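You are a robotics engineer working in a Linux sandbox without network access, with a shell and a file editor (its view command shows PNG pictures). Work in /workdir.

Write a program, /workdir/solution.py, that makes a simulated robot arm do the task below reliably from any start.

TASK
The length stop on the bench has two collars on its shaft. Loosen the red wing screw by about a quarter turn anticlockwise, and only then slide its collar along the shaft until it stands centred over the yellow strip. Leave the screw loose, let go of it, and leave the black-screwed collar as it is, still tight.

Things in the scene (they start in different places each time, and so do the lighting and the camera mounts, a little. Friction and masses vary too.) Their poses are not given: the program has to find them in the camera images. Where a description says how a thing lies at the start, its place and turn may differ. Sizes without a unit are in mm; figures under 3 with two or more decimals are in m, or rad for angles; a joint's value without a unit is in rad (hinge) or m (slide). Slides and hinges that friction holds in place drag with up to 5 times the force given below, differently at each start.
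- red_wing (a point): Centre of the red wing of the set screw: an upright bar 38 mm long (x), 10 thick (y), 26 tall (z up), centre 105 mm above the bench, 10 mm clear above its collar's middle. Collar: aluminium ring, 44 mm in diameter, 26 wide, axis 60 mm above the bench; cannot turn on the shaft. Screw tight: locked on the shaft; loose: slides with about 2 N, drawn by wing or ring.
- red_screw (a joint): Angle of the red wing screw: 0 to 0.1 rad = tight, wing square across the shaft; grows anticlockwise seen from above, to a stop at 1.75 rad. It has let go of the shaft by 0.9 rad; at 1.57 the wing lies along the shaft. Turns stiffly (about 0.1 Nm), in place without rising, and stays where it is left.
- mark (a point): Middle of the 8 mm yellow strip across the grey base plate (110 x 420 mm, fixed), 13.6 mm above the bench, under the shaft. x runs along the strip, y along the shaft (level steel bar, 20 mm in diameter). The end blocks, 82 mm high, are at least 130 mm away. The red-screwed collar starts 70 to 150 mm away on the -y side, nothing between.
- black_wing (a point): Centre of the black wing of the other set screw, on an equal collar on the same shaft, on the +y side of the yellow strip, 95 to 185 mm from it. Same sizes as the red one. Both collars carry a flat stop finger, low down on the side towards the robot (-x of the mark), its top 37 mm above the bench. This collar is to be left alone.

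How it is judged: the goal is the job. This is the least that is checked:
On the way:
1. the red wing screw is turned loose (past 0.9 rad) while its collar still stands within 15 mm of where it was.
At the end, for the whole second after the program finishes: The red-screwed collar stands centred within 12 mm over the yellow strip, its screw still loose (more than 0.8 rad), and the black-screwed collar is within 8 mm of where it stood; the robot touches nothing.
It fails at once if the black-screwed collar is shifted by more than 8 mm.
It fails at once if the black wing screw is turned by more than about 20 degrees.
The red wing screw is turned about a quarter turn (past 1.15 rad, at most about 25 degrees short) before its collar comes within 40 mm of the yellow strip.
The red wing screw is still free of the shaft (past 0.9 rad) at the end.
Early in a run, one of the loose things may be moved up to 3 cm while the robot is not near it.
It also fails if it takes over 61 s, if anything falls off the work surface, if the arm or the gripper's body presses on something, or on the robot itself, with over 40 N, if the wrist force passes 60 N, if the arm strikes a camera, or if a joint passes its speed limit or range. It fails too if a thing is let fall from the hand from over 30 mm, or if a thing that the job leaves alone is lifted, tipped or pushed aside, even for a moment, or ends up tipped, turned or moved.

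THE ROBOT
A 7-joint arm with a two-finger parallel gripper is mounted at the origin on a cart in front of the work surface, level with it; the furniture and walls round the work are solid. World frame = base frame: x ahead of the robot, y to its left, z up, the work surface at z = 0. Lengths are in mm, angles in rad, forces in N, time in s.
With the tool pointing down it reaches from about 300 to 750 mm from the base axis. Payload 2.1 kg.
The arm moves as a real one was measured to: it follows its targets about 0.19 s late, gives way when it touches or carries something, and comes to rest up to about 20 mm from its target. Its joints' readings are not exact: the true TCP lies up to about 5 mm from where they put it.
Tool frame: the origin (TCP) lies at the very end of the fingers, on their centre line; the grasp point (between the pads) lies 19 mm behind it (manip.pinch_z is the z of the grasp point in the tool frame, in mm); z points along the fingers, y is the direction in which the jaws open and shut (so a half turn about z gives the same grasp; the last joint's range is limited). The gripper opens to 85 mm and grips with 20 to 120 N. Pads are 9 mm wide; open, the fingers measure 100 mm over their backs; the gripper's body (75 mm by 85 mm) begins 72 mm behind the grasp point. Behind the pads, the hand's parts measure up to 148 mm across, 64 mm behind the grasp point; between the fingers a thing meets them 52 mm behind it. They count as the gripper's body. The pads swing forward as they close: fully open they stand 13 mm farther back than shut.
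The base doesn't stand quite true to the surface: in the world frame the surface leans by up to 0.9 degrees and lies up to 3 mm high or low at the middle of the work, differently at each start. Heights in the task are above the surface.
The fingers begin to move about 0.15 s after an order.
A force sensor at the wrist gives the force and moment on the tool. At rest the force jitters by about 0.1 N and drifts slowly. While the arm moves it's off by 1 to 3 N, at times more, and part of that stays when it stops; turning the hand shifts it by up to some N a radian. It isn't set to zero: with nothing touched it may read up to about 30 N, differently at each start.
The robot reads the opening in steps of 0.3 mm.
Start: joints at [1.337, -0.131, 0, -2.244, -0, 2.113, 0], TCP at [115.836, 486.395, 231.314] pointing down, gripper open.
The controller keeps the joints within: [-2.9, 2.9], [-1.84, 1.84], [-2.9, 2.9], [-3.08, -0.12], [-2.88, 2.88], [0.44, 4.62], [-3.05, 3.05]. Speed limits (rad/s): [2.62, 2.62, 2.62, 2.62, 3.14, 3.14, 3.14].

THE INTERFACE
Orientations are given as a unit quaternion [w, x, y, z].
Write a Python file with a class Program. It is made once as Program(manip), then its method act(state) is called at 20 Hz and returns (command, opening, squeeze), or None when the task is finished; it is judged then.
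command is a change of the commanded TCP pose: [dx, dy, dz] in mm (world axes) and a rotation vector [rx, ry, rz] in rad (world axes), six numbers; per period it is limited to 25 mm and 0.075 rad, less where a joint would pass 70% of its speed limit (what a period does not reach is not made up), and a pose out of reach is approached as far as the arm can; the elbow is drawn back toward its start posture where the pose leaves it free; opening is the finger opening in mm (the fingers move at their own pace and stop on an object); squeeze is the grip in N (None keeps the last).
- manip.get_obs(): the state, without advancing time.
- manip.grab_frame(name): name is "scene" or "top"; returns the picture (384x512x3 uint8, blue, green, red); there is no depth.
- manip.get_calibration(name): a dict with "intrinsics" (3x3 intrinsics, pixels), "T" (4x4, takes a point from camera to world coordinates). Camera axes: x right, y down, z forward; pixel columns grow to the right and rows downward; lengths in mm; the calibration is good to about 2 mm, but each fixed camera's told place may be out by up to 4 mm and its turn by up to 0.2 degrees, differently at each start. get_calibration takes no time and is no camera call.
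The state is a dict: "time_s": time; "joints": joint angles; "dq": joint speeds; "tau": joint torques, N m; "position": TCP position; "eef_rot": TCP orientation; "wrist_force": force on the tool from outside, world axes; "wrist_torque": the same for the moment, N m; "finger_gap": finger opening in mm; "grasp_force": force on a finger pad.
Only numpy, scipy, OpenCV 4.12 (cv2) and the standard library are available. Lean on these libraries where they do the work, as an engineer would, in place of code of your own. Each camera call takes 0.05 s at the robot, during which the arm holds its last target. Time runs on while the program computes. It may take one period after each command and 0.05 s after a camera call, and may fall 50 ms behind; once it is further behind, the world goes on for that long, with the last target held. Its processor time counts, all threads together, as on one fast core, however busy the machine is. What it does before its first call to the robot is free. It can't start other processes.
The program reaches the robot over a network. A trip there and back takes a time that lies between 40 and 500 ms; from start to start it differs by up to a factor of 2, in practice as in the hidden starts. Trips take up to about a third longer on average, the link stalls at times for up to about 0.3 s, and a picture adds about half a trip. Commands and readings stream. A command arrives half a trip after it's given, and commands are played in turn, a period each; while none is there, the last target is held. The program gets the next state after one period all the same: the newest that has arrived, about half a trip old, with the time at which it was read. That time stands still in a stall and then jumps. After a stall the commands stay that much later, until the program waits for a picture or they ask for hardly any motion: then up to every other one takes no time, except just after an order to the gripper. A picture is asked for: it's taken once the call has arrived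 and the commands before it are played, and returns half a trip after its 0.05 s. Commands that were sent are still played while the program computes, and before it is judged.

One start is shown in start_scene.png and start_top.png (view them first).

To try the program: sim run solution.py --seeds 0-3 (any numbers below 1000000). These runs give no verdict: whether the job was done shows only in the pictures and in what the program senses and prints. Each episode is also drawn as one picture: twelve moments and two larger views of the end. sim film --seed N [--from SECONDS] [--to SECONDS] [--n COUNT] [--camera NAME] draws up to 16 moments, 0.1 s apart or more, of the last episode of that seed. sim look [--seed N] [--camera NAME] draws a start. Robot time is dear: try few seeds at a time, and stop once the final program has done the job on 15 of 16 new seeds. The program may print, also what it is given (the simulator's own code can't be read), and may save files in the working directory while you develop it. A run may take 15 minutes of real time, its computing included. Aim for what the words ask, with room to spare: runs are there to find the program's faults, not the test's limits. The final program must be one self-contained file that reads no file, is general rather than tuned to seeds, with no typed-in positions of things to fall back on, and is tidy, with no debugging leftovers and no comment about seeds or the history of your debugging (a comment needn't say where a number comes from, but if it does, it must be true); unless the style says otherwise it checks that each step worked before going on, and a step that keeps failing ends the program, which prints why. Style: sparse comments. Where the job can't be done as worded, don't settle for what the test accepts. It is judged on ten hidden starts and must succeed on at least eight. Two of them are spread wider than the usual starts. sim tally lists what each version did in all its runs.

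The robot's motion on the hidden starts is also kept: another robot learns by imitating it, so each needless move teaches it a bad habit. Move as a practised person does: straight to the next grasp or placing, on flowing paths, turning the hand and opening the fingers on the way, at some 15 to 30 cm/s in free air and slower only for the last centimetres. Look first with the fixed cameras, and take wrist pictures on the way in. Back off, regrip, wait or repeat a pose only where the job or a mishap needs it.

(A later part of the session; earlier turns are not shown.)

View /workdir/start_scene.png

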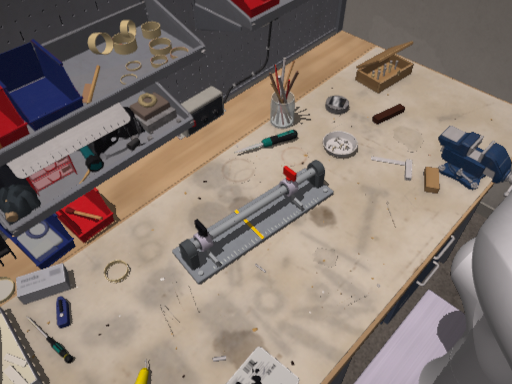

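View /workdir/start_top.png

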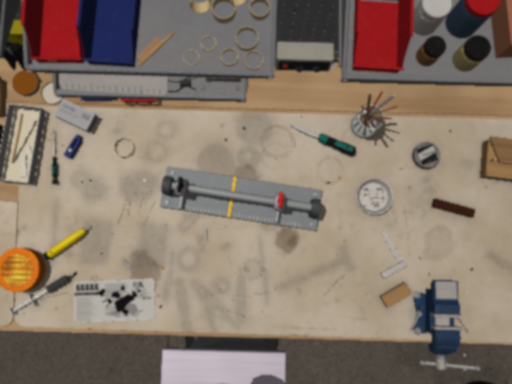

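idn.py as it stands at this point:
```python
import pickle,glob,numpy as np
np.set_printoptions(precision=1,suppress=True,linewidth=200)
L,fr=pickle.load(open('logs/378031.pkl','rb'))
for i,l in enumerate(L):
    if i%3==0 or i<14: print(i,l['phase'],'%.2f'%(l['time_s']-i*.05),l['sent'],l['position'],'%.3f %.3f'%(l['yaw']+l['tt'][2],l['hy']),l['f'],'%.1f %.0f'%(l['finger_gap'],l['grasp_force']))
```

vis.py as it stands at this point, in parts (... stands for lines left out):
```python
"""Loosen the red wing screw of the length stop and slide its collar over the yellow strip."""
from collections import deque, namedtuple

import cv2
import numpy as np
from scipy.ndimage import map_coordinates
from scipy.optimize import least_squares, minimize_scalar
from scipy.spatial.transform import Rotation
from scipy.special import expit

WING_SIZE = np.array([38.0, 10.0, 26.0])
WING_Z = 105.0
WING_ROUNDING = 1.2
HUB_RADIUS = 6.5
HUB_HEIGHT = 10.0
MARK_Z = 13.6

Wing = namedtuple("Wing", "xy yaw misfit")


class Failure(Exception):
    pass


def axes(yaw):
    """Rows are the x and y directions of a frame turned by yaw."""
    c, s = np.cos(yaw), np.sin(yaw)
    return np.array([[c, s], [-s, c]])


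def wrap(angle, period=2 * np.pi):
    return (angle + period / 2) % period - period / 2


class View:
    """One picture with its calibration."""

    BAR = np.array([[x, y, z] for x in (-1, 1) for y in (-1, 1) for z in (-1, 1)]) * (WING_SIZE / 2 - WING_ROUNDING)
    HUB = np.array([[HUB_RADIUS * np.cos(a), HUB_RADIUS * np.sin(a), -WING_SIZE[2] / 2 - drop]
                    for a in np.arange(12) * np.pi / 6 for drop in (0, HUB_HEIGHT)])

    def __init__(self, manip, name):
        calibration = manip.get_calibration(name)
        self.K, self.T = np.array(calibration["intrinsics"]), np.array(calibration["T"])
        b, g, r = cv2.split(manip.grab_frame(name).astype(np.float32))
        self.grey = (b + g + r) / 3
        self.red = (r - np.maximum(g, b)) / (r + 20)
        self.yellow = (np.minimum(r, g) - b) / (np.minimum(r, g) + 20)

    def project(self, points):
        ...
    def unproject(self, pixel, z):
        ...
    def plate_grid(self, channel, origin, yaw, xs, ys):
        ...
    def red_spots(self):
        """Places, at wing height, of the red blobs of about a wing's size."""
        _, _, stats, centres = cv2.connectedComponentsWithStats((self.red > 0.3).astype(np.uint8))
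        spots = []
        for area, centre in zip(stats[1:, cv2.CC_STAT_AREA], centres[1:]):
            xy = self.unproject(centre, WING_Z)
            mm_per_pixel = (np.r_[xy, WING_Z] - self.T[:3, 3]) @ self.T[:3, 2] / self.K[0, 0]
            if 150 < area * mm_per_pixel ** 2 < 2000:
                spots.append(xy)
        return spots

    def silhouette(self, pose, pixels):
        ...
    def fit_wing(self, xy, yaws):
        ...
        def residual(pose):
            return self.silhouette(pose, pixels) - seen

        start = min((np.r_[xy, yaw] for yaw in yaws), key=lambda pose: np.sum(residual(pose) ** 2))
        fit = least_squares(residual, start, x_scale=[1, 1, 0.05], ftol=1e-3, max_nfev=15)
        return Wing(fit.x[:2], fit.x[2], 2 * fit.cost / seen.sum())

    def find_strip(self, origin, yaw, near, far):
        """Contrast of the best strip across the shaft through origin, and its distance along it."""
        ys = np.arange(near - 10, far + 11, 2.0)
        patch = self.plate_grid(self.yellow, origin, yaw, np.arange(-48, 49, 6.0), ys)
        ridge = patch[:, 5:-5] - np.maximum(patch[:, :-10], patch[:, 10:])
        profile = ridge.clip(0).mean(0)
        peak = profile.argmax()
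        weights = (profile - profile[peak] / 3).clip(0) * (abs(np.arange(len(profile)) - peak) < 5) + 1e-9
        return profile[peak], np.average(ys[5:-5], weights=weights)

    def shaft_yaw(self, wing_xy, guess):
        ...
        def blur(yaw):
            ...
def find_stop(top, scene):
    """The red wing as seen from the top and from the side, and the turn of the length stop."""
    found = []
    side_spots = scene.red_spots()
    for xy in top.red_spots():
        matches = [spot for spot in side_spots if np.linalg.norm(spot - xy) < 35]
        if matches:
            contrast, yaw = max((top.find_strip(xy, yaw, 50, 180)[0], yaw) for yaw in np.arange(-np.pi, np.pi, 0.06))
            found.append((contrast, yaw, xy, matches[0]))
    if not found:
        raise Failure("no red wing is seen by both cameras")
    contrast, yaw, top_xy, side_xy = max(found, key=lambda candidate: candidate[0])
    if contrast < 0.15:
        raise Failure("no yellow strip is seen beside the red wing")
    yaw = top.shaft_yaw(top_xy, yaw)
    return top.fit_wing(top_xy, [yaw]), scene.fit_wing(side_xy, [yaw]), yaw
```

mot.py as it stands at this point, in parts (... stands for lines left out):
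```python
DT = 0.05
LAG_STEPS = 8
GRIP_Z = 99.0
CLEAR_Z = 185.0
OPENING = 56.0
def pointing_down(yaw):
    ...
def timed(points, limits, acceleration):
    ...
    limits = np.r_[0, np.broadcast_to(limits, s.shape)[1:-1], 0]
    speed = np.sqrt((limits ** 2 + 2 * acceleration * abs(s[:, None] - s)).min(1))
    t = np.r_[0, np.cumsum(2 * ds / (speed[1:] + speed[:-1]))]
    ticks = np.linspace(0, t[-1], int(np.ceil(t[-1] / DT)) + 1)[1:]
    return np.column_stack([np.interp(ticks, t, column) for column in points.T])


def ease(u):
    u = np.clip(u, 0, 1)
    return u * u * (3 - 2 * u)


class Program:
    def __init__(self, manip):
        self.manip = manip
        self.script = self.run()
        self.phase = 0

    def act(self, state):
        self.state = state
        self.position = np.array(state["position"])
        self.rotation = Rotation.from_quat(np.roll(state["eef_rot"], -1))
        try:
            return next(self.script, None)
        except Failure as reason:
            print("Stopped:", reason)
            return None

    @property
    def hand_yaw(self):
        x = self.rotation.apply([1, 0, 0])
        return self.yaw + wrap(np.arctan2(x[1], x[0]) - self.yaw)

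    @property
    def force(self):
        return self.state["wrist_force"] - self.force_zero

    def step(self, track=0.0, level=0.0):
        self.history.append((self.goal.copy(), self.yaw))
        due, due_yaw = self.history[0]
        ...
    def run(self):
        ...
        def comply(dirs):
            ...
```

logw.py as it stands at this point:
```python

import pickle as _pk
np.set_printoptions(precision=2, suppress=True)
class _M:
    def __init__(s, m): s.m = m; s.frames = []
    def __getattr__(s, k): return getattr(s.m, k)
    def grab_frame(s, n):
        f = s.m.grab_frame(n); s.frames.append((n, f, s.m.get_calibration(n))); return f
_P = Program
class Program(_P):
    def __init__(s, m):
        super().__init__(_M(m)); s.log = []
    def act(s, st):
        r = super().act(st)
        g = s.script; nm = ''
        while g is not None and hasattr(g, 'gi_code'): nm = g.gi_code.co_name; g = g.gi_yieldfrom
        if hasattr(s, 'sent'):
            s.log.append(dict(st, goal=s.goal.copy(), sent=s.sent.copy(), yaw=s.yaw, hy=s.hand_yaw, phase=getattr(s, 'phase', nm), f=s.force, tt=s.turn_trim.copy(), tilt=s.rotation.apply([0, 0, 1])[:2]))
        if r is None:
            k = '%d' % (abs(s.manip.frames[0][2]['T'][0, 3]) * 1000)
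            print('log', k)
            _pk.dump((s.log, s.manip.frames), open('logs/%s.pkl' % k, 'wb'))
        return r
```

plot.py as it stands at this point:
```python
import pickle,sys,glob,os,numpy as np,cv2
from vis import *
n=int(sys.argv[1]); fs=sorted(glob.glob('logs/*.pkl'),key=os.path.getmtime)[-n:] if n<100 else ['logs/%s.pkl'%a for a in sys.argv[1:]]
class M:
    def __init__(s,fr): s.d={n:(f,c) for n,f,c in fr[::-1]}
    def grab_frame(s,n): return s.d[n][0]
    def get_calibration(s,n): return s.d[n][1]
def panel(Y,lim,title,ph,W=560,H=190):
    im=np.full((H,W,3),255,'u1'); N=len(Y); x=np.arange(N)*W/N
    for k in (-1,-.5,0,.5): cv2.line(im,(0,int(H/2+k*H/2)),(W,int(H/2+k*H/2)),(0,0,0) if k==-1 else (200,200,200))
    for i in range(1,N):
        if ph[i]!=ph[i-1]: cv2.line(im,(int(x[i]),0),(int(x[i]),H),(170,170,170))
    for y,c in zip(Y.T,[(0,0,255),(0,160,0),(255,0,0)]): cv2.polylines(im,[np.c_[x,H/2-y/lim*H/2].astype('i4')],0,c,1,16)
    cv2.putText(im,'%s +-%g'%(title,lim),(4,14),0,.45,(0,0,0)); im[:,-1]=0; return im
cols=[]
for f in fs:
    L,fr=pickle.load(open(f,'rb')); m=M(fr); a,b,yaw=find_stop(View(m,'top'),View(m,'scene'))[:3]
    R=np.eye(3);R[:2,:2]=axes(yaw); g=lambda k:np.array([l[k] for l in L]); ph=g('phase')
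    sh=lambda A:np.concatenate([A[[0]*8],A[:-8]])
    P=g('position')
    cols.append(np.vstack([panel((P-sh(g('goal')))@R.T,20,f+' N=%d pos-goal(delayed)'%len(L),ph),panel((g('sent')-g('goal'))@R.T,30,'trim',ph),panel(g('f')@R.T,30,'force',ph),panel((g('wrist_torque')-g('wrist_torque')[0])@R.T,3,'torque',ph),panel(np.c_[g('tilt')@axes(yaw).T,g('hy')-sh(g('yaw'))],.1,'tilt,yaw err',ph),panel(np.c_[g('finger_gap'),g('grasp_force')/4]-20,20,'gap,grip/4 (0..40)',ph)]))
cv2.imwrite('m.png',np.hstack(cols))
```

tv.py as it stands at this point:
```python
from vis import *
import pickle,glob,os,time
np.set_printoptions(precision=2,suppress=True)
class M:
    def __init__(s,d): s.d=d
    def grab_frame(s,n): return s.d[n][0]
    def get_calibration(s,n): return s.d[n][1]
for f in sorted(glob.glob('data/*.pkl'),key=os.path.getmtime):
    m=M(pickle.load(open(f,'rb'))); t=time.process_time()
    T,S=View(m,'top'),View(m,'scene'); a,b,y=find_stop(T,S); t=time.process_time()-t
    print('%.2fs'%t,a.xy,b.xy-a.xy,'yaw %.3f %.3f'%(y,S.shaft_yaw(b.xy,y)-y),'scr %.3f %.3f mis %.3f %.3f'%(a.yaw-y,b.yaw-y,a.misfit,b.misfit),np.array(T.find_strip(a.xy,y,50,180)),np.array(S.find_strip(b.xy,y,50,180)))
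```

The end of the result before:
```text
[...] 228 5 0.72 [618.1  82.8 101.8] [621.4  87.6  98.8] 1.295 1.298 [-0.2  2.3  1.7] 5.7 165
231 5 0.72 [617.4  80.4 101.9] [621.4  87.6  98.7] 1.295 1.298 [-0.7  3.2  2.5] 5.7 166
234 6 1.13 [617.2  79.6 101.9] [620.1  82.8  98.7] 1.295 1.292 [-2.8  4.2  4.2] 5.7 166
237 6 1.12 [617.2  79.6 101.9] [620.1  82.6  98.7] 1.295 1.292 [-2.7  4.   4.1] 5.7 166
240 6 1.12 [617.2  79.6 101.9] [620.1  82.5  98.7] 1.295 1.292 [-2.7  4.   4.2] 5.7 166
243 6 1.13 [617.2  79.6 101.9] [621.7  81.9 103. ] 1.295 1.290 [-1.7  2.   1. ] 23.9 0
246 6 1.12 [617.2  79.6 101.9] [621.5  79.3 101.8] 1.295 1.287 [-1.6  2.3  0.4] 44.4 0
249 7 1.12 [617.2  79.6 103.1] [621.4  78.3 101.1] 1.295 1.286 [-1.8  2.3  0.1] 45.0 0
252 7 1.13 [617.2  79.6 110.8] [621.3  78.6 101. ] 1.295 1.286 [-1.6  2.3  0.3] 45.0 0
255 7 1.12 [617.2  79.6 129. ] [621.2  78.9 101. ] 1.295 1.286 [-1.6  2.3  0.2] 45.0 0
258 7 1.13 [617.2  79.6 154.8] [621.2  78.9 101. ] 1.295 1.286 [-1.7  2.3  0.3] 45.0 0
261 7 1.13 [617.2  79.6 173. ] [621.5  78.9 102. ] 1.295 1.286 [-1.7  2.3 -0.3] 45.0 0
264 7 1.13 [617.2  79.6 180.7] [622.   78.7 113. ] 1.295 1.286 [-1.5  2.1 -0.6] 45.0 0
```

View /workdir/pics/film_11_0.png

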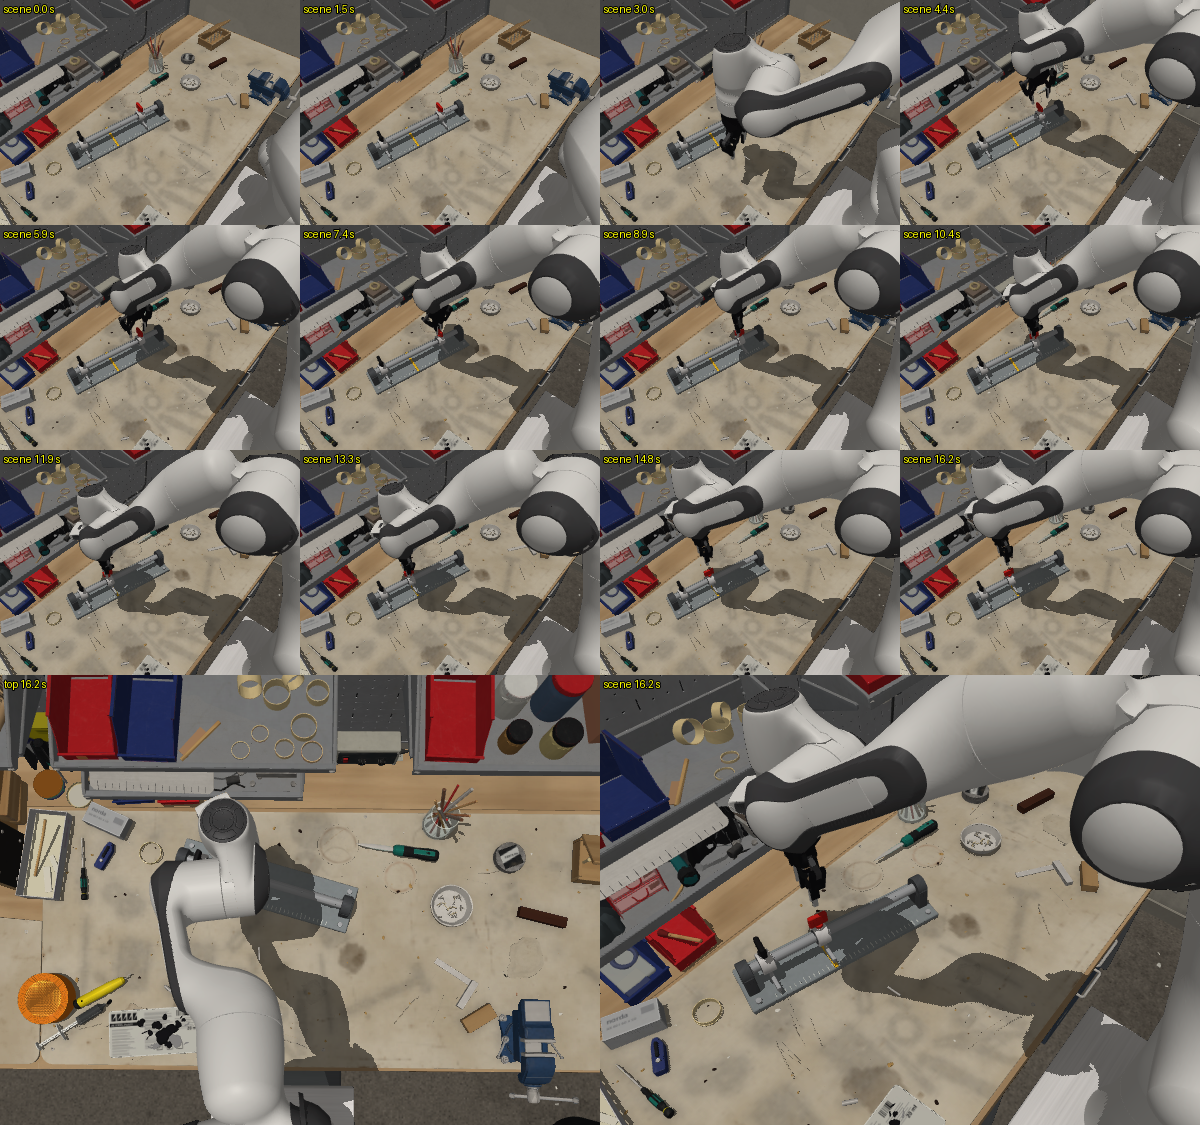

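```bash
cd /workdir; python3 - <<'E'
s=open('vis.py').read()
s=s.replace("(r - np.maximum(g, b)) / (r + 20)","(r - np.maximum(g, b) - abs(g - b)) / (r + 20)").replace("self.red > 0.3","self.red > 0.25")
s=s.replace("from collections import deque, namedtuple","from collections import namedtuple")
s=s.replace('''MARK_Z = 13.6
''','''MARK_Z = 13.6
STRIP_RANGE = (40, 190)

DT = 0.05
UP = np.array([0.0, 0.0, 1.0])
GRIP_Z = 100.0
CLEAR_Z = 175.0
APPROACH_OPENING = 56.0
RELEASE_OPENING = 45.0
SQUEEZE = 90.0
LOOSE_ANGLE = 1.3
CENTRED = 7.0
FORCE_LIMIT = 35.0
ATTEMPTS = 3
''')
s=s.replace('''class Failure(Exception):
    pass
''','''class Failure(Exception):
    """A step did not work."""
''')
s=s.replace("origin, yaw, near, far)","origin, yaw)").replace("near - 10, far + 11","STRIP_RANGE[0] - 10, STRIP_RANGE[1] + 11").replace("yaw, 50, 180)","yaw)")
s=s.replace('''class View:''','''def ease(u):
    u = np.clip(u, 0, 1)
    return u * u * (3 - 2 * u)


def timed(points, limits, acceleration=500.0):
    """Resamples a path to one point a period, from rest to rest, within the speed limits."""
    ds = np.linalg.norm(np.diff(points, axis=0), axis=1) + 1e-9
    s = np.r_[0, np.cumsum(ds)]
    limits = np.r_[0, np.broadcast_to(limits, s.shape)[1:-1], 0]
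    speed = np.sqrt((limits ** 2 + 2 * acceleration * abs(s[:, None] - s)).min(1))
    t = np.r_[0, np.cumsum(2 * ds / (speed[1:] + speed[:-1]))]
    covered = CubicHermiteSpline(t, s, speed)(np.linspace(0, t[-1], int(np.ceil(t[-1] / DT)) + 1)[1:])
    return np.column_stack([np.interp(covered, s, column) for column in points.T])


def swoop(start, end):
    """A path that runs to above end and curves into a vertical descent."""
    corner, low = end + 100 * UP, end + 45 * UP
    if np.linalg.norm((start - end)[:2]) < 130:
        corner[2] = max(start[2], low[2])
    entry = corner + (start - corner) * min(0.9, 130 / (np.linalg.norm(start - corner) + 1e-9))
    u = np.linspace(0, 1, 40)[1:-1, None]
    bend = (1 - u) ** 2 * entry + 2 * u * (1 - u) * corner + u ** 2 * low
    return np.vstack([np.linspace(start, entry, 80), bend, np.linspace(low, end, 25)])


class View:''')
s=s.replace("from scipy.ndimage","from scipy.interpolate import CubicHermiteSpline\nfrom scipy.ndimage")
open('vis.py','w').write(s)
E
sed -i 's/,50,180//g' tv.py; python3 tv.py
cat > mot.py <<'E'


class Program:
    def __init__(self, manip):
        self.manip = manip
        self.state = None
        self.sense(manip.get_obs())
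        self.targets = [self.position]
        self.yaw = self.hand_yaw
        self.lag = 10.0  # periods from a command to the reading that shows it
        self.opening = APPROACH_OPENING
        self.force_zero = self.raw_force
        self.script = self.run()

    def act(self, state):
        self.sense(state)
        try:
            return next(self.script, None)
        except Failure as reason:
            print("Stopped:", reason)
            return None

    def sense(self, state):
        self.fresh = self.state is None or state["time_s"] > self.state["time_s"]
        self.state = state
        self.position = np.array(state["position"])
        self.raw_force = np.array(state["wrist_force"])
        tool_x = Rotation.from_quat(np.roll(state["eef_rot"], -1)).apply([1, 0, 0])
        self.hand_yaw = np.arctan2(tool_x[1], tool_x[0])

    @property
    def force(self):
        return self.raw_force - self.force_zero

    @property
    def target(self):
        return self.targets[-1]

    def past_target(self, periods):
        """The target of some periods ago, smoothed as the arm smooths it."""
        steps = np.clip(len(self.targets) - 1 - round(periods) + np.arange(-3, 4), 0, len(self.targets) - 1)
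        return np.mean([self.targets[i] for i in steps], axis=0)

    @property
    def shortfall(self):
        """How far friction and load keep the hand from its target, the delay aside."""
        return self.past_target(self.lag) - self.position

    def command(self, target, yaw=None):
        move = target - self.target
        move *= min(1, 24 / (np.linalg.norm(move) + 1e-9))
        turn = 0.0 if yaw is None else np.clip(yaw - self.yaw, -0.074, 0.074)
        self.targets.append(self.target + move)
        self.yaw += turn
        return np.r_[move, 0, 0, turn], self.opening, SQUEEZE

    def give_way(self, *directions):
        """A small move that eases the force on the hand in the given directions."""
        if np.linalg.norm(self.force) > FORCE_LIMIT:
            raise Failure("the force on the wrist is too high")
        force = np.dot(directions, self.force)
        return self.fresh * DT * (force - force.clip(-3, 3)) @ np.array(directions)

    def measure_lag(self):
        recent = np.array(self.targets[:-26:-1])
        age = np.linalg.norm(recent - self.position, axis=1).argmin()
        if self.fresh and age > 0 and np.linalg.norm(recent[age] - recent[age - 1]) > 180 * DT:
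            self.lag += 0.1 * (age - self.lag)

    def run(self):
        wing = self.survey()
        for _ in range(ATTEMPTS):
            try:
                yield from self.reach(wing)
                yield from self.grip()
                slid = yield from self.loosen(wing)
                yield from self.slide(self.to_go(wing) - slid)
                problem = None
            except Failure as reason:
                problem = str(reason)
            yield from self.let_go()
            wing = self.look_again()
            if wing is None:
                if problem:
                    raise Failure(f"{problem}, and the wing is out of sight")
                print("Done by the arm's readings; the camera has no clear view to confirm it.")
                return
            result = f"collar {abs(self.to_go(wing)):.1f} mm from the strip, screw at {self.screw_angle(wing):.2f} rad"
            if abs(self.to_go(wing)) < CENTRED and self.screw_angle(wing) > LOOSE_ANGLE:
                print("Done:", result)
                return
            print("Not done yet:", problem or result)
            if self.state["time_s"] > 42:
                break
        raise Failure(problem or result)

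    def survey(self):
        """Finds the wing, the strip and the shaft's direction with both cameras."""
        for attempt in range(ATTEMPTS):
            top, scene = View(self.manip, "top"), View(self.manip, "scene")
            try:
                from_top, from_side, self.stop_yaw = find_stop(top, scene)
                break
            except Failure:
                if attempt == ATTEMPTS - 1:
                    raise
        self.across, self.along = np.c_[axes(self.stop_yaw), [0, 0]]
        wing = Wing(*((a + b) / 2 for a, b in zip(from_top, from_side)))
        contrasts, distances = zip(top.find_strip(from_top.xy, self.stop_yaw),
                                   scene.find_strip(from_side.xy, self.stop_yaw))
        distance = np.mean(distances) if np.ptp(distances) < 8 else distances[np.argmax(contrasts)]
        self.mark = wing.xy + distance * self.along[:2]
        self.scene_offset = wing.xy - from_side.xy
        return wing

    def look_again(self):
        """The wing as the scene camera sees it now, or None without a clear view."""
        scene = View(self.manip, "scene")
        fits = [scene.fit_wing(xy, self.stop_yaw + np.arange(0, 1.8, 0.25)) for xy in scene.red_spots()
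                if np.all(abs(axes(self.stop_yaw) @ (xy - self.mark)) < [45, STRIP_RANGE[1]])]
        wing = min(fits, key=lambda fit: fit.misfit, default=None)
        if wing is None or wing.misfit > 0.2:
            return None
        return wing._replace(xy=wing.xy + self.scene_offset)

    def to_go(self, wing):
        return (self.mark - wing.xy) @ self.along[:2]

    def screw_angle(self, wing):
        return wing.yaw - self.stop_yaw

    def grip_yaw(self, wing):
        """The nearest turn of the hand that fits the wing and leaves the last joint room to loosen it."""
        swing = np.arctan2(wing.xy[1], wing.xy[0]) - np.arctan2(self.position[1], self.position[0])
        turns = wrap(wing.yaw - self.yaw, np.pi) + np.pi * np.arange(-2, 3)
        at_grip = self.state["joints"][6] + swing - turns
        at_end = at_grip - (np.pi / 2 - self.screw_angle(wing))
        return self.yaw + min(turns[np.maximum(abs(at_grip), abs(at_end)) < 2.8], key=abs)

    def reach(self, wing):
        goal = np.r_[wing.xy, GRIP_Z]
        points = swoop(self.target, goal)
        path = timed(points, np.interp(np.linalg.norm(points - goal, axis=1), [30, 200], [55, 290]))
        first_yaw, last_yaw = self.yaw, self.grip_yaw(wing)
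        self.opening = APPROACH_OPENING
        trim = np.zeros(3)
        for i in range(len(path) + 60):
            self.measure_lag()
            height = self.position[2] - GRIP_Z
            if height > 40:
                self.force_zero = self.force_zero + 0.3 * self.force
            elif np.linalg.norm(self.force) > 10:
                raise Failure("the fingers met something on the way down")
            speed = np.linalg.norm(self.past_target(self.lag) - self.past_target(self.lag + 2)) / (2 * DT)
            if self.fresh and np.linalg.norm(self.position - goal) < 100:
                trim += np.interp(speed, [70, 160], [0.15, 0]) * (self.shortfall.clip(-30, 30) - trim)
            miss = np.linalg.norm(self.target - self.shortfall - goal)
            if i >= len(path) and height < 10 and miss < 4 and abs(wrap(self.hand_yaw - last_yaw)) < 0.12:
                return
            yaw = first_yaw + (last_yaw - first_yaw) * ease(i / (0.7 * len(path)))
            yield self.command(path[min(i, len(path) - 1)] + trim, yaw)
        raise Failure("the hand did not arrive at the wing")

    def grip(self):
        self.opening = 0.0
        for _ in range(40):
            yield self.command(self.target)
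            if self.state["grasp_force"] > SQUEEZE / 3 and 2.5 < self.state["finger_gap"] < WING_SIZE[1] + 3:
                return
        raise Failure(f"the fingers did not close on the wing (gap {self.state['finger_gap']:.1f} mm)")

    def loosen(self, wing):
        """Turns the wing until it lies along the shaft; returns how far the collar slid meanwhile."""
        start, first_yaw, first_angle = self.position, self.yaw, self.screw_angle(wing)
        turn = max(0.0, np.pi / 2 - first_angle)
        steps = int(turn / 0.046) + 1
        for i in range(1, steps + 40):
            angle = first_angle + wrap(self.hand_yaw - first_yaw)
            if i > steps and angle > LOOSE_ANGLE + 0.1:
                break
            yield self.command(self.target + self.give_way(self.across, self.along, UP),
                               first_yaw + turn * ease(i / steps))
        else:
            raise Failure("the screw did not turn")
        # An off-centre grip swings the hand round the screw; its shift across the shaft tells how far.
        shift = axes(self.stop_yaw) @ (self.position - start)[:2]
        swing = axes(angle)[0] - axes(first_angle)[0]
        off_centre = shift[0] * swing[0] / (swing[0] ** 2 + 0.02)
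        return shift[1] - off_centre * swing[1]

    def slide(self, distance):
        goal = self.position @ self.along + distance
        speed = 0.0
        for _ in range(140):
            left = goal - self.position @ self.along
            # The lag is taken a little long so that the collar runs in without overshooting.
            unordered = left - (self.target - self.past_target(self.lag + 1)) @ self.along
            if abs(left) < 3 and abs(unordered) < 3:
                return
            speed += np.clip(np.clip(3.5 * unordered, -130, 130) - speed, -20, 20)
            yield self.command(self.target + speed * DT * self.along + self.give_way(self.across, UP))
        raise Failure("the collar did not slide to the strip")

    def let_go(self):
        self.opening = max(self.opening, RELEASE_OPENING)
        rest = self.position
        for _ in range(40):
            if self.state["finger_gap"] > WING_SIZE[1] + 8:
                break
            yield self.command(self.target)
        else:
            raise Failure("the fingers did not open")
        for point in timed(np.linspace(self.target, np.r_[rest[:2], CLEAR_Z], 30), 220):
            yield self.command(point)
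        for _ in range(40):
            if self.position[2] > WING_Z + WING_SIZE[2]:
                return
            yield self.command(self.target)
        raise Failure("the hand did not come clear of the wing")
E
python3 - <<'E'
s=open('logw.py').read()
a=s.index("        if hasattr(s, 'sent')"); b=s.index("        if r is None")
s=s[:a]+"""        s.log.append(dict(st, sent=s.target.copy(), yaw=s.yaw, hy=s.hand_yaw, phase=nm, f=s.force, lag=s.lag, short=s.shortfall, tilt=Rotation.from_quat(np.roll(st['eef_rot'],-1)).apply([0, 0, 1])[:2]))
"""+s[b:]
open('logw.py','w').write(s)
s=open('plot.py').read()
a=s.index("    cols.append"); b=s.index("panel(g('f')")
s=s[:a]+"""    w=np.r_[(a.xy+b.xy)/2,100]; d=(View(m,'top').find_strip(a.xy,yaw)[1]+View(m,'scene').find_strip(b.xy,yaw)[1])/2
    def rel(P):
        Q=(P-w)@R.T; Q[(ph!='reach')&(Q[:,1]>d/2),1]-=d; return Q
    cols.append(np.vstack([panel(rel(P),20,f+' N=%d pos'%len(L),ph),panel(rel(g('sent')),20,'sent lag %.1f'%g('lag')[-1],ph),panel(g('short')@R.T,20,'shortfall',ph),"""+s[b:]
open('plot.py','w').write(s)
E
cat vis.py mot.py logw.py > dev.py; sim run dev.py --seeds 3-5; python3 plot.py 3
```

View /workdir/m.png

```text
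0.04s [578.03  38.37] [-6.82  4.26] yaw 0.114 -0.004 scr 0.070 0.062 mis 0.084 0.037 [  0.4  142.62] [  0.67 141.58]
0.04s [582.46 -52.08] [-5.98 -2.37] yaw -0.286 -0.005 scr 0.059 0.033 mis 0.067 0.034 [  0.44 135.68] [  0.49 135.6 ]
0.04s [475.17 -93.18] [1.62 4.2 ] yaw 0.151 -0.000 scr 0.052 0.025 mis 0.046 0.043 [  0.42 114.94] [  0.67 116.08]
0.05s [632.28  19.94] [ 2.57 -3.35] yaw 0.355 0.001 scr 0.078 0.112 mis 0.087 0.030 [ 0.46 72.3 ] [ 0.69 73.46]
0.05s [436.61 -25.42] [ 5.14 -2.06] yaw -0.241 0.000 scr 0.080 0.043 mis 0.070 0.044 [  0.47 106.08] [  0.71 107.69]
0.05s [614.33 -50.  ] [ 4.91 -1.84] yaw -0.099 -0.002 scr 0.088 0.081 mis 0.091 0.040 [ 0.38 79.49] [ 0.56 81.56]
0.04s [ 523.72 -159.32] [ 6.88 -5.48] yaw -0.343 0.014 scr 0.076 0.040 mis 0.039 0.074 [  0.42 112.98] [  0.47 115.09]
0.05s [ 463.25 -211.45] [-4.5   1.99] yaw 0.156 -0.006 scr 0.080 0.040 mis 0.034 0.047 [ 0.44 92.91] [ 0.55 93.32]
seed 3: ran (13.72 s)
  peaks (forces smoothed over 0.04 s; joint_speed as a share of its limit): {'wrist_N': 7.57, 'joint_speed': 0.42}
  printed:
    Done: collar 0.6 mm from the strip, screw at 1.58 rad
    log 358870
seed 4: ran (20.72 s)
  peaks (forces smoothed over 0.04 s; joint_speed as a share of its limit): {'wrist_N': 11.98, 'joint_speed': 0.42}
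  printed:
    Not done yet: collar 7.7 mm from the strip, screw at 1.67 rad
    Done: collar 0.9 mm from the strip, screw at 1.65 rad
    log 393975
seed 5: ran (12.95 s, 0.06 s of it while the program computed)
  peaks (forces smoothed over 0.04 s; joint_speed as a share of its limit): {'wrist_N': 9.03, 'joint_speed': 0.43}
  printed:
    Done: collar 1.0 mm from the strip, screw at 1.61 rad
    log 355886
seed 3 drawn, picture: /workdir/pics/film_14_3.png
seed 4 drawn, picture: /workdir/pics/film_14_4.png
seed 5 drawn, picture: /workdir/pics/film_14_5.png
3 run
```

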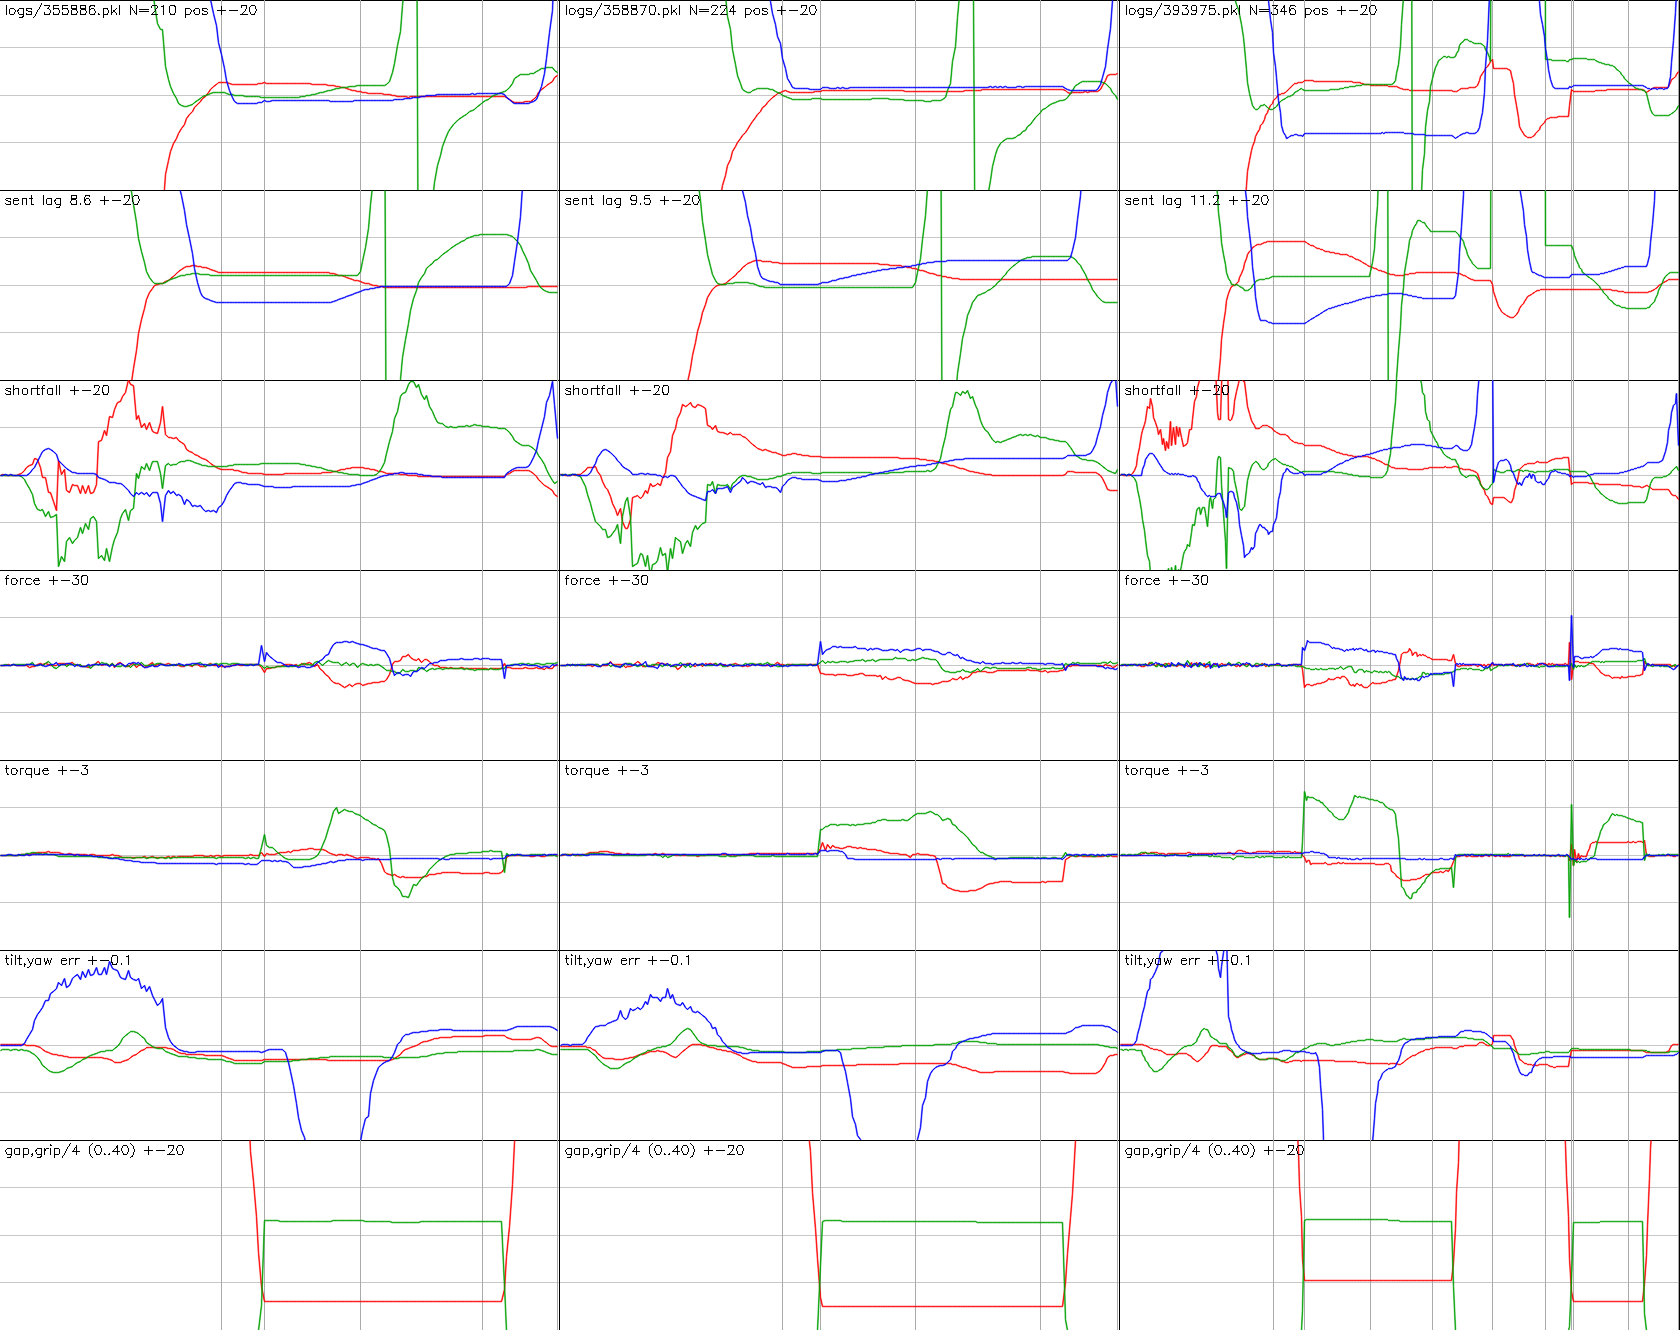

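```bash
cd /workdir; cat > idn.py <<'E'
import pickle,glob,numpy as np,os
from scipy.optimize import least_squares
np.set_printoptions(precision=1,suppress=True,linewidth=220)
for f in sorted(glob.glob('logs/*.pkl'),key=os.path.getmtime):
    L,fr=pickle.load(open(f,'rb')); g=lambda k:np.array([l[k] for l in L]); ph=g('phase').astype(str)
    t=g('time_s'); print(f,'stalls',[(i,round(float(d),2)) for i,d in enumerate(np.diff(t)) if d>.09],'stale',np.where(np.diff(t)==0)[0])
    first=lambda m:(lambda I:I[:np.r_[np.where(np.diff(I)>1)[0]+1,len(I)][0]])(np.where(m)[0])
    I=first((ph=='loosen')|(ph=='3')); y=g('yaw'); h=g('hy')
    print('  turn',I[0],I[-1],'lag',np.array([i-np.interp(h[i],y[I],I) for i in I[16::3]]))
    J=first((ph=='slide')|(ph=='4')|(ph=='5')); P=g('position'); S=g('sent'); u=P[J[-1]]-P[J[0]]; u/=np.linalg.norm(u); p=P@u; s=S@u
    def sim(x):
        D,tau,fr=x; q=p[J[0]]; o=[]
        for i in J:
            for k in np.arange(-.8,.1,.2):
                e=np.interp(i+k-D,np.arange(len(s)),s)-q; q+=.2*(e-np.clip(e,-fr,fr))/tau
            o.append(q)
        return np.array(o)-p[J]
    r=least_squares(sim,[7,3,5],bounds=([0,.3,0],[30,10,40])); print('  slide',J[0],J[-1],r.x,abs(r.fun).max(),'q7',g('joints')[[I[0],I[-1]],6])
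E
python3 idn.py
```

```text
logs/397244.pkl stalls [(0, 0.87), (221, 0.57)] stale []
  turn 129 172 lag [10.9 11.1 11.2 11.2 11.4 11.3 11.4 12.  11.8 12.4]
  slide 173 220 [10.9  0.6  5.7] 2.3774841330003085 q7 [-0.5 -1.8]
logs/360688.pkl stalls [(0, 0.87), (229, 0.53)] stale []
  turn 125 168 lag [10.9 10.6 10.7 10.7 10.9 11.1 10.9 11.2 11.4 12.5]
  slide 169 228 [10.2  0.7  5.4] 3.5414817087826727 q7 [-0.2 -1.6]
logs/378031.pkl stalls [(0, 0.76), (176, 0.12), (233, 0.47)] stale [175]
  turn 130 173 lag [ 9.8 10.  10.  10.1 10.  10.2 10.3 10.5 10.8 12.1]
  slide 174 232 [9.3 1.6 6.1] 1.9202082983389914 q7 [ 0.1 -1.3]
logs/355886.pkl stalls [(0, 0.76), (61, 0.12)] stale [60]
  turn 99 134 lag [10.2 10.7 10.4 10.5 10.5 10.6 10.6]
  slide 135 180 [8.6 2.1 9. ] 2.166151391488441 q7 [ 0.2 -1.1]
logs/358870.pkl stalls [(0, 0.78), (133, 0.11)] stale [132]
  turn 104 141 lag [10.1 10.3 10.3 10.2 10.4 10.3 10.9 11.5]
  slide 142 191 [11.2  0.3  7.1] 2.233131741924666 q7 [-0.4 -1.7]
logs/393975.pkl stalls [(0, 0.91), (66, 0.24), (230, 0.7)] stale [63 64 65]
  turn 114 154 lag [14.4 14.4 14.6 14.6 14.4 14.7 14.6 14.7 15.1]
  slide 155 192 [13.7  1.3  3.4] 2.003204825876729 q7 [-0.1 -1.3]
```

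```bash
cd /workdir; python3 - <<'E'
s=open('mot.py').read()
def rep(a,b):
    global s
    assert s.count(a)==1,a
    s=s.replace(a,b)
def between(a,b,new):
    global s
    s=s[:s.index(a)]+new+s[s.index(b):]
rep('''        self.targets = [self.position]
        self.yaw = self.hand_yaw
''','''        self.sent = np.array([np.r_[self.position, self.hand_yaw]])  # x, y, z, yaw; newest first
''')
rep('''        self.sense(state)
''','''        self.sense(state)
        self.track_lag()
''')
between('''    @property
    def force(''','''    @property
    def shortfall''','''    def track_lag(self):
        """A stall of the link adds to the lag; fast motion measures it anew."""
        if not self.fresh:
            self.lag = min(self.lag + 1, MAX_LAG)
            return
        ahead = self.sent[:MAX_LAG] - np.r_[self.position, self.hand_yaw]
        ahead[:, 3] = 200 * wrap(ahead[:, 3])
        age = np.linalg.norm(ahead, axis=1).argmin()
        stride = ahead[max(age - 1, 0)] - ahead[age]
        if np.linalg.norm(stride) > 9:
            self.lag += 0.25 * (age + ahead[age] @ stride / (stride @ stride) - self.lag)

    @property
    def force(self):
        return self.raw_force - self.force_zero

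    @property
    def target(self):
        return self.sent[0, :3]

    @property
    def yaw(self):
        return self.sent[0, 3]

    def past_target(self, periods):
        """The target of some periods ago, smoothed as the arm smooths it."""
        ages = periods + np.arange(-2, 3)
        return np.array([np.interp(ages, np.arange(len(self.sent)), column).mean() for column in self.sent.T[:3]])

''')
rep('''        self.targets.append(self.target + move)
        self.yaw += turn
''','''        self.sent = np.vstack([self.sent[0] + np.r_[move, turn], self.sent[:2 * MAX_LAG]])
''')
between("    def measure_lag","    def run(","")
rep("            self.measure_lag()\n","")
between("            if self.fresh and np.linalg.norm(self.position - goal)","            yaw = first_yaw + (last",'''            if self.fresh and i > self.lag + 5 and np.linalg.norm(self.position - goal) < 100:
                # While the hand sinks, an error in height cannot be told from one in the lag.
                gain = np.interp(speed, [70, 160], [0.15, 0]) * np.array([1, 1, speed < 10])
                trim += gain * (self.shortfall.clip(-30, 30) - trim)
            miss = np.linalg.norm((self.target - self.shortfall - goal)[:2])
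            if i >= len(path) and -4 < height < 10 and miss < 4 and abs(wrap(self.hand_yaw - last_yaw)) < 0.12:
                return
''')
rep("self.lag + 1)) @","self.lag + 0.7)) @")
open('mot.py','w').write(s)
E
sed -i 's/^DT = 0.05/DT = 0.05\nMAX_LAG = 26/' vis.py
cat vis.py mot.py logw.py > dev.py; sim run dev.py --seeds 4,6,7; python3 plot.py 3
```

View /workdir/m.png

```text
seed 4: ran (15.42 s)
  peaks (forces smoothed over 0.04 s; joint_speed as a share of its limit): {'wrist_N': 9.5, 'joint_speed': 0.42}
  printed:
    Done: collar 1.6 mm from the strip, screw at 1.62 rad
    log 393975
seed 6: ran (14.32 s)
  peaks (forces smoothed over 0.04 s; joint_speed as a share of its limit): {'wrist_N': 9.46, 'joint_speed': 0.4}
  printed:
    Done: collar 1.9 mm from the strip, screw at 1.59 rad
    log 379364
seed 7: ran (14.75 s)
  peaks (forces smoothed over 0.04 s; joint_speed as a share of its limit): {'wrist_N': 8.08, 'joint_speed': 0.42}
  printed:
    Done: collar 0.1 mm from the strip, screw at 1.55 rad
    log 371967
seed 4 drawn, picture: /workdir/pics/film_17_4.png
seed 6 drawn, picture: /workdir/pics/film_17_6.png
seed 7 drawn, picture: /workdir/pics/film_17_7.png
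3 run
```

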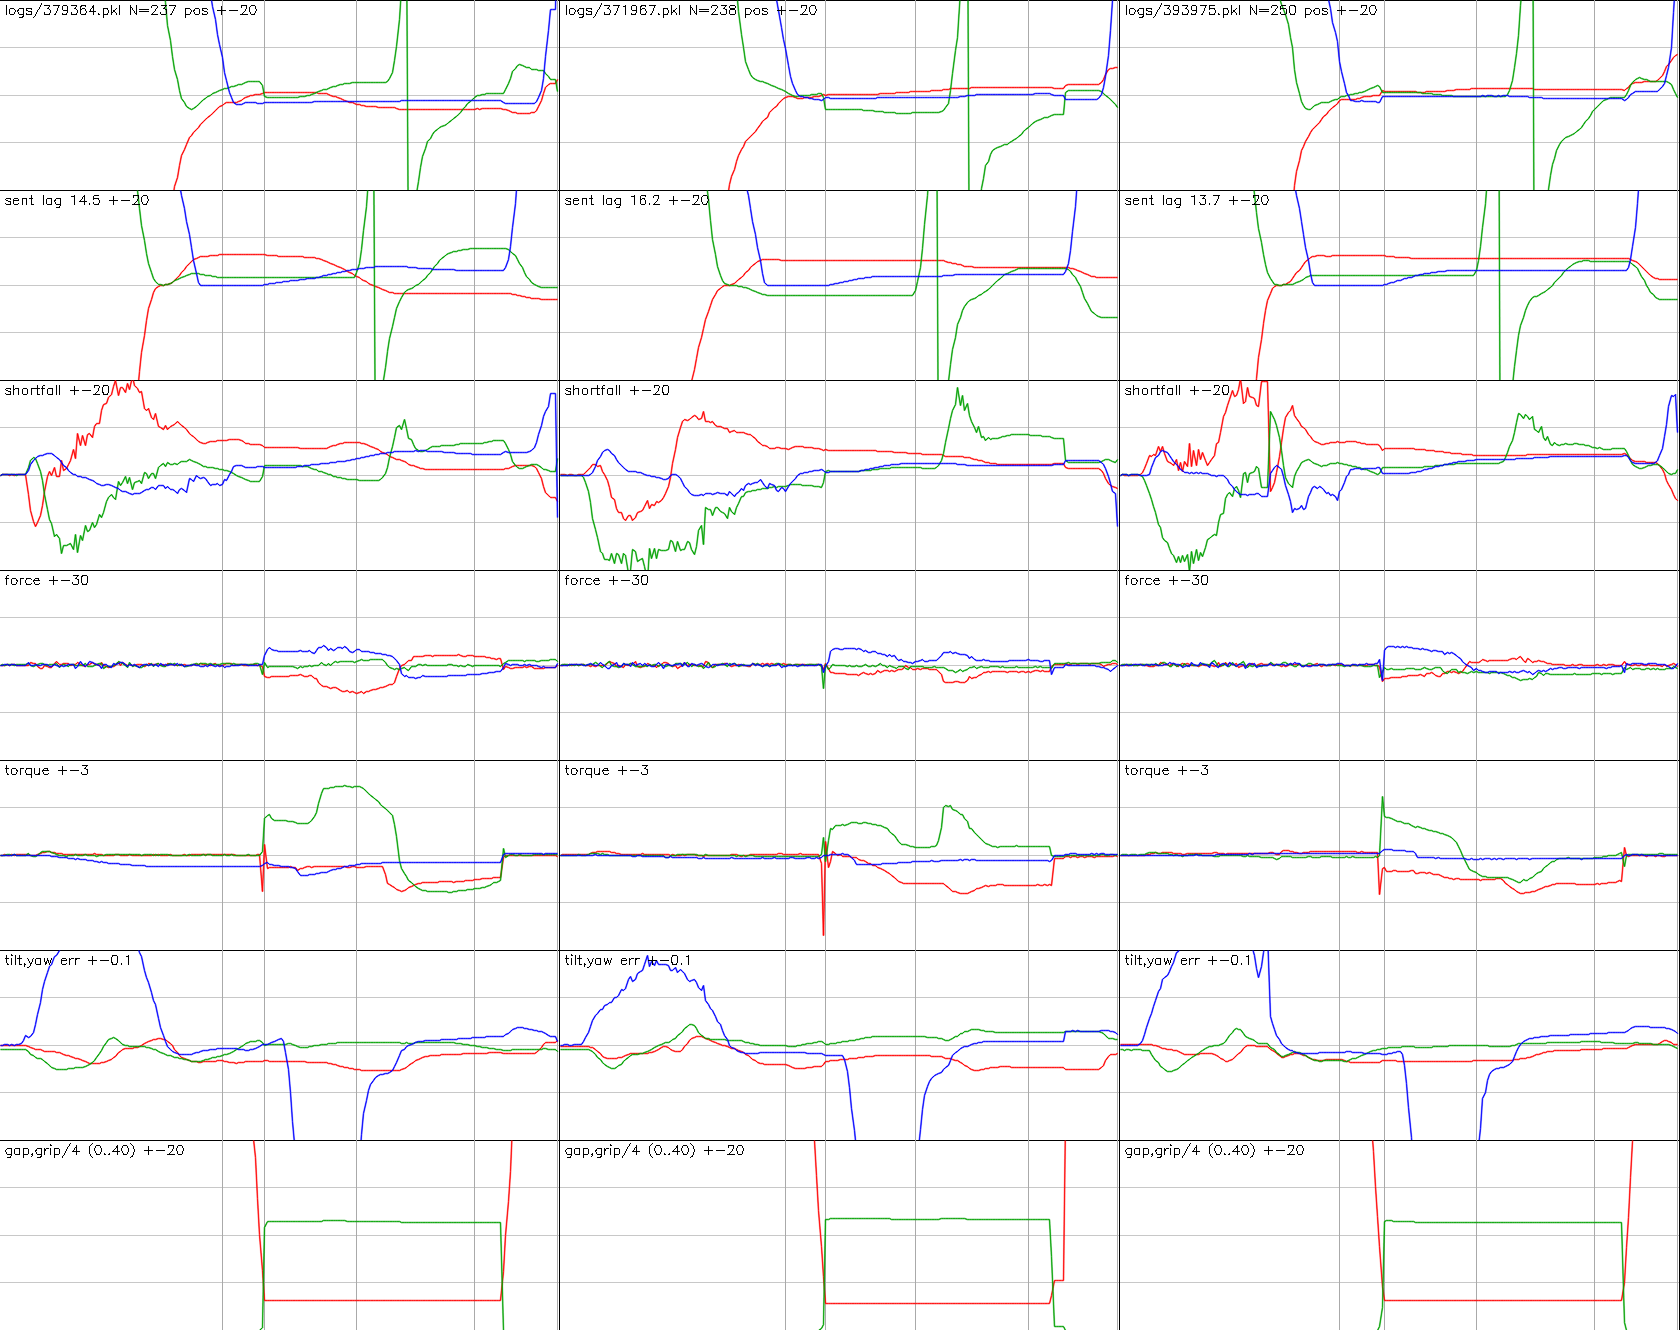

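```bash
cd /workdir; sed -i 's/self.lag + 0.7/self.lag + 0.3/; s/3.5 \* unordered, -130, 130) - speed, -20, 20/4.5 * unordered, -130, 130) - speed, -25, 25/' mot.py
python3 - <<'E'
s=open('vis.py').read()
s=s.replace("""        matches = [spot for spot in side_spots if np.linalg.norm(spot - xy) < 35]
        if matches:
""","""        match = min(side_spots, key=lambda spot: np.linalg.norm(spot - xy), default=None)
        if match is not None and np.linalg.norm(match - xy) < 35:
""").replace("matches[0]","match")
open('vis.py','w').write(s)
E
cat > tv3.py <<'E'
exec(open('tv.py').read().split('for f in')[0])
for f in sorted(glob.glob('data/*.pkl')):
    m=M(pickle.load(open(f,'rb'))); T,S=View(m,'top'),View(m,'scene'); ss=S.red_spots()
    print([(xy.round().tolist(),int(min(np.linalg.norm(s-xy) for s in ss)),round(float(max(T.find_strip(xy,y)[0] for y in np.arange(-3.14,3.14,.06))),2)) for xy in T.red_spots()],len(ss))
E
python3 tv3.py
cat > inj.py <<'E'

_Q = Program
class Program(_Q):
    def survey(s):
        w = super().survey()
        d = s.along if s.stop_yaw > 0 else s.across
        print('inject', d)
        return w._replace(xy=w.xy + 30 * d[:2])
E
cat vis.py mot.py inj.py logw.py > dev_inject.py; sim run dev_inject.py --seeds 0,2; python3 plot.py 2
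```

View /workdir/m.png

```text
[([1039.0, -642.0], 342, 0.06), ([873.0, -137.0], 259, 0.06), ([777.0, 233.0], 425, 0.03), ([437.0, -26.0], 3, 0.45)] 5
[([1032.0, -648.0], 335, 0.05), ([877.0, -139.0], 264, 0.06), ([776.0, 232.0], 438, 0.02), ([530.0, -533.0], 273, 0.01), ([475.0, -93.0], 5, 0.43)] 3
[([1047.0, -641.0], 339, 0.06), ([880.0, -138.0], 264, 0.06), ([779.0, 234.0], 326, 0.02), ([614.0, -50.0], 3, 0.37)] 3
[([873.0, -131.0], 262, 0.06), ([775.0, 239.0], 262, 0.03), ([633.0, 20.0], 2, 0.44)] 3
[([873.0, -136.0], 265, 0.07), ([774.0, 234.0], 465, 0.02), ([524.0, -159.0], 6, 0.42)] 3
[([880.0, -137.0], 267, 0.06), ([782.0, 234.0], 353, 0.02), ([582.0, -52.0], 7, 0.42)] 3
[([880.0, -137.0], 65, 0.05), ([782.0, 234.0], 284, 0.02), ([578.0, 38.0], 10, 0.38)] 7
[([880.0, -136.0], 269, 0.06), ([780.0, 239.0], 551, 0.02), ([464.0, -211.0], 7, 0.46)] 2
seed 0: ran (19.32 s)
  peaks (forces smoothed over 0.04 s; joint_speed as a share of its limit): {'wrist_N': 5.23, 'joint_speed': 0.41}
  printed:
    inject [ 0.96 -0.28  0.  ]
    Not done yet: the fingers did not close on the wing (gap 0.0 mm)
    Done: collar 1.5 mm from the strip, screw at 1.51 rad
    log 378031
seed 2: ran (16.46 s)
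  peaks (forces smoothed over 0.04 s; joint_speed as a share of its limit): {'wrist_N': 16.49, 'joint_speed': 0.42}
  printed:
    inject [-0.11  0.99  0.  ]
    Not done yet: the fingers met something on the way down
    Done: collar 3.6 mm from the strip, screw at 1.57 rad
    log 360688
seed 0 drawn, picture: /workdir/pics/film_19_0.png
seed 2 drawn, picture: /workdir/pics/film_19_2.png
2 run
```

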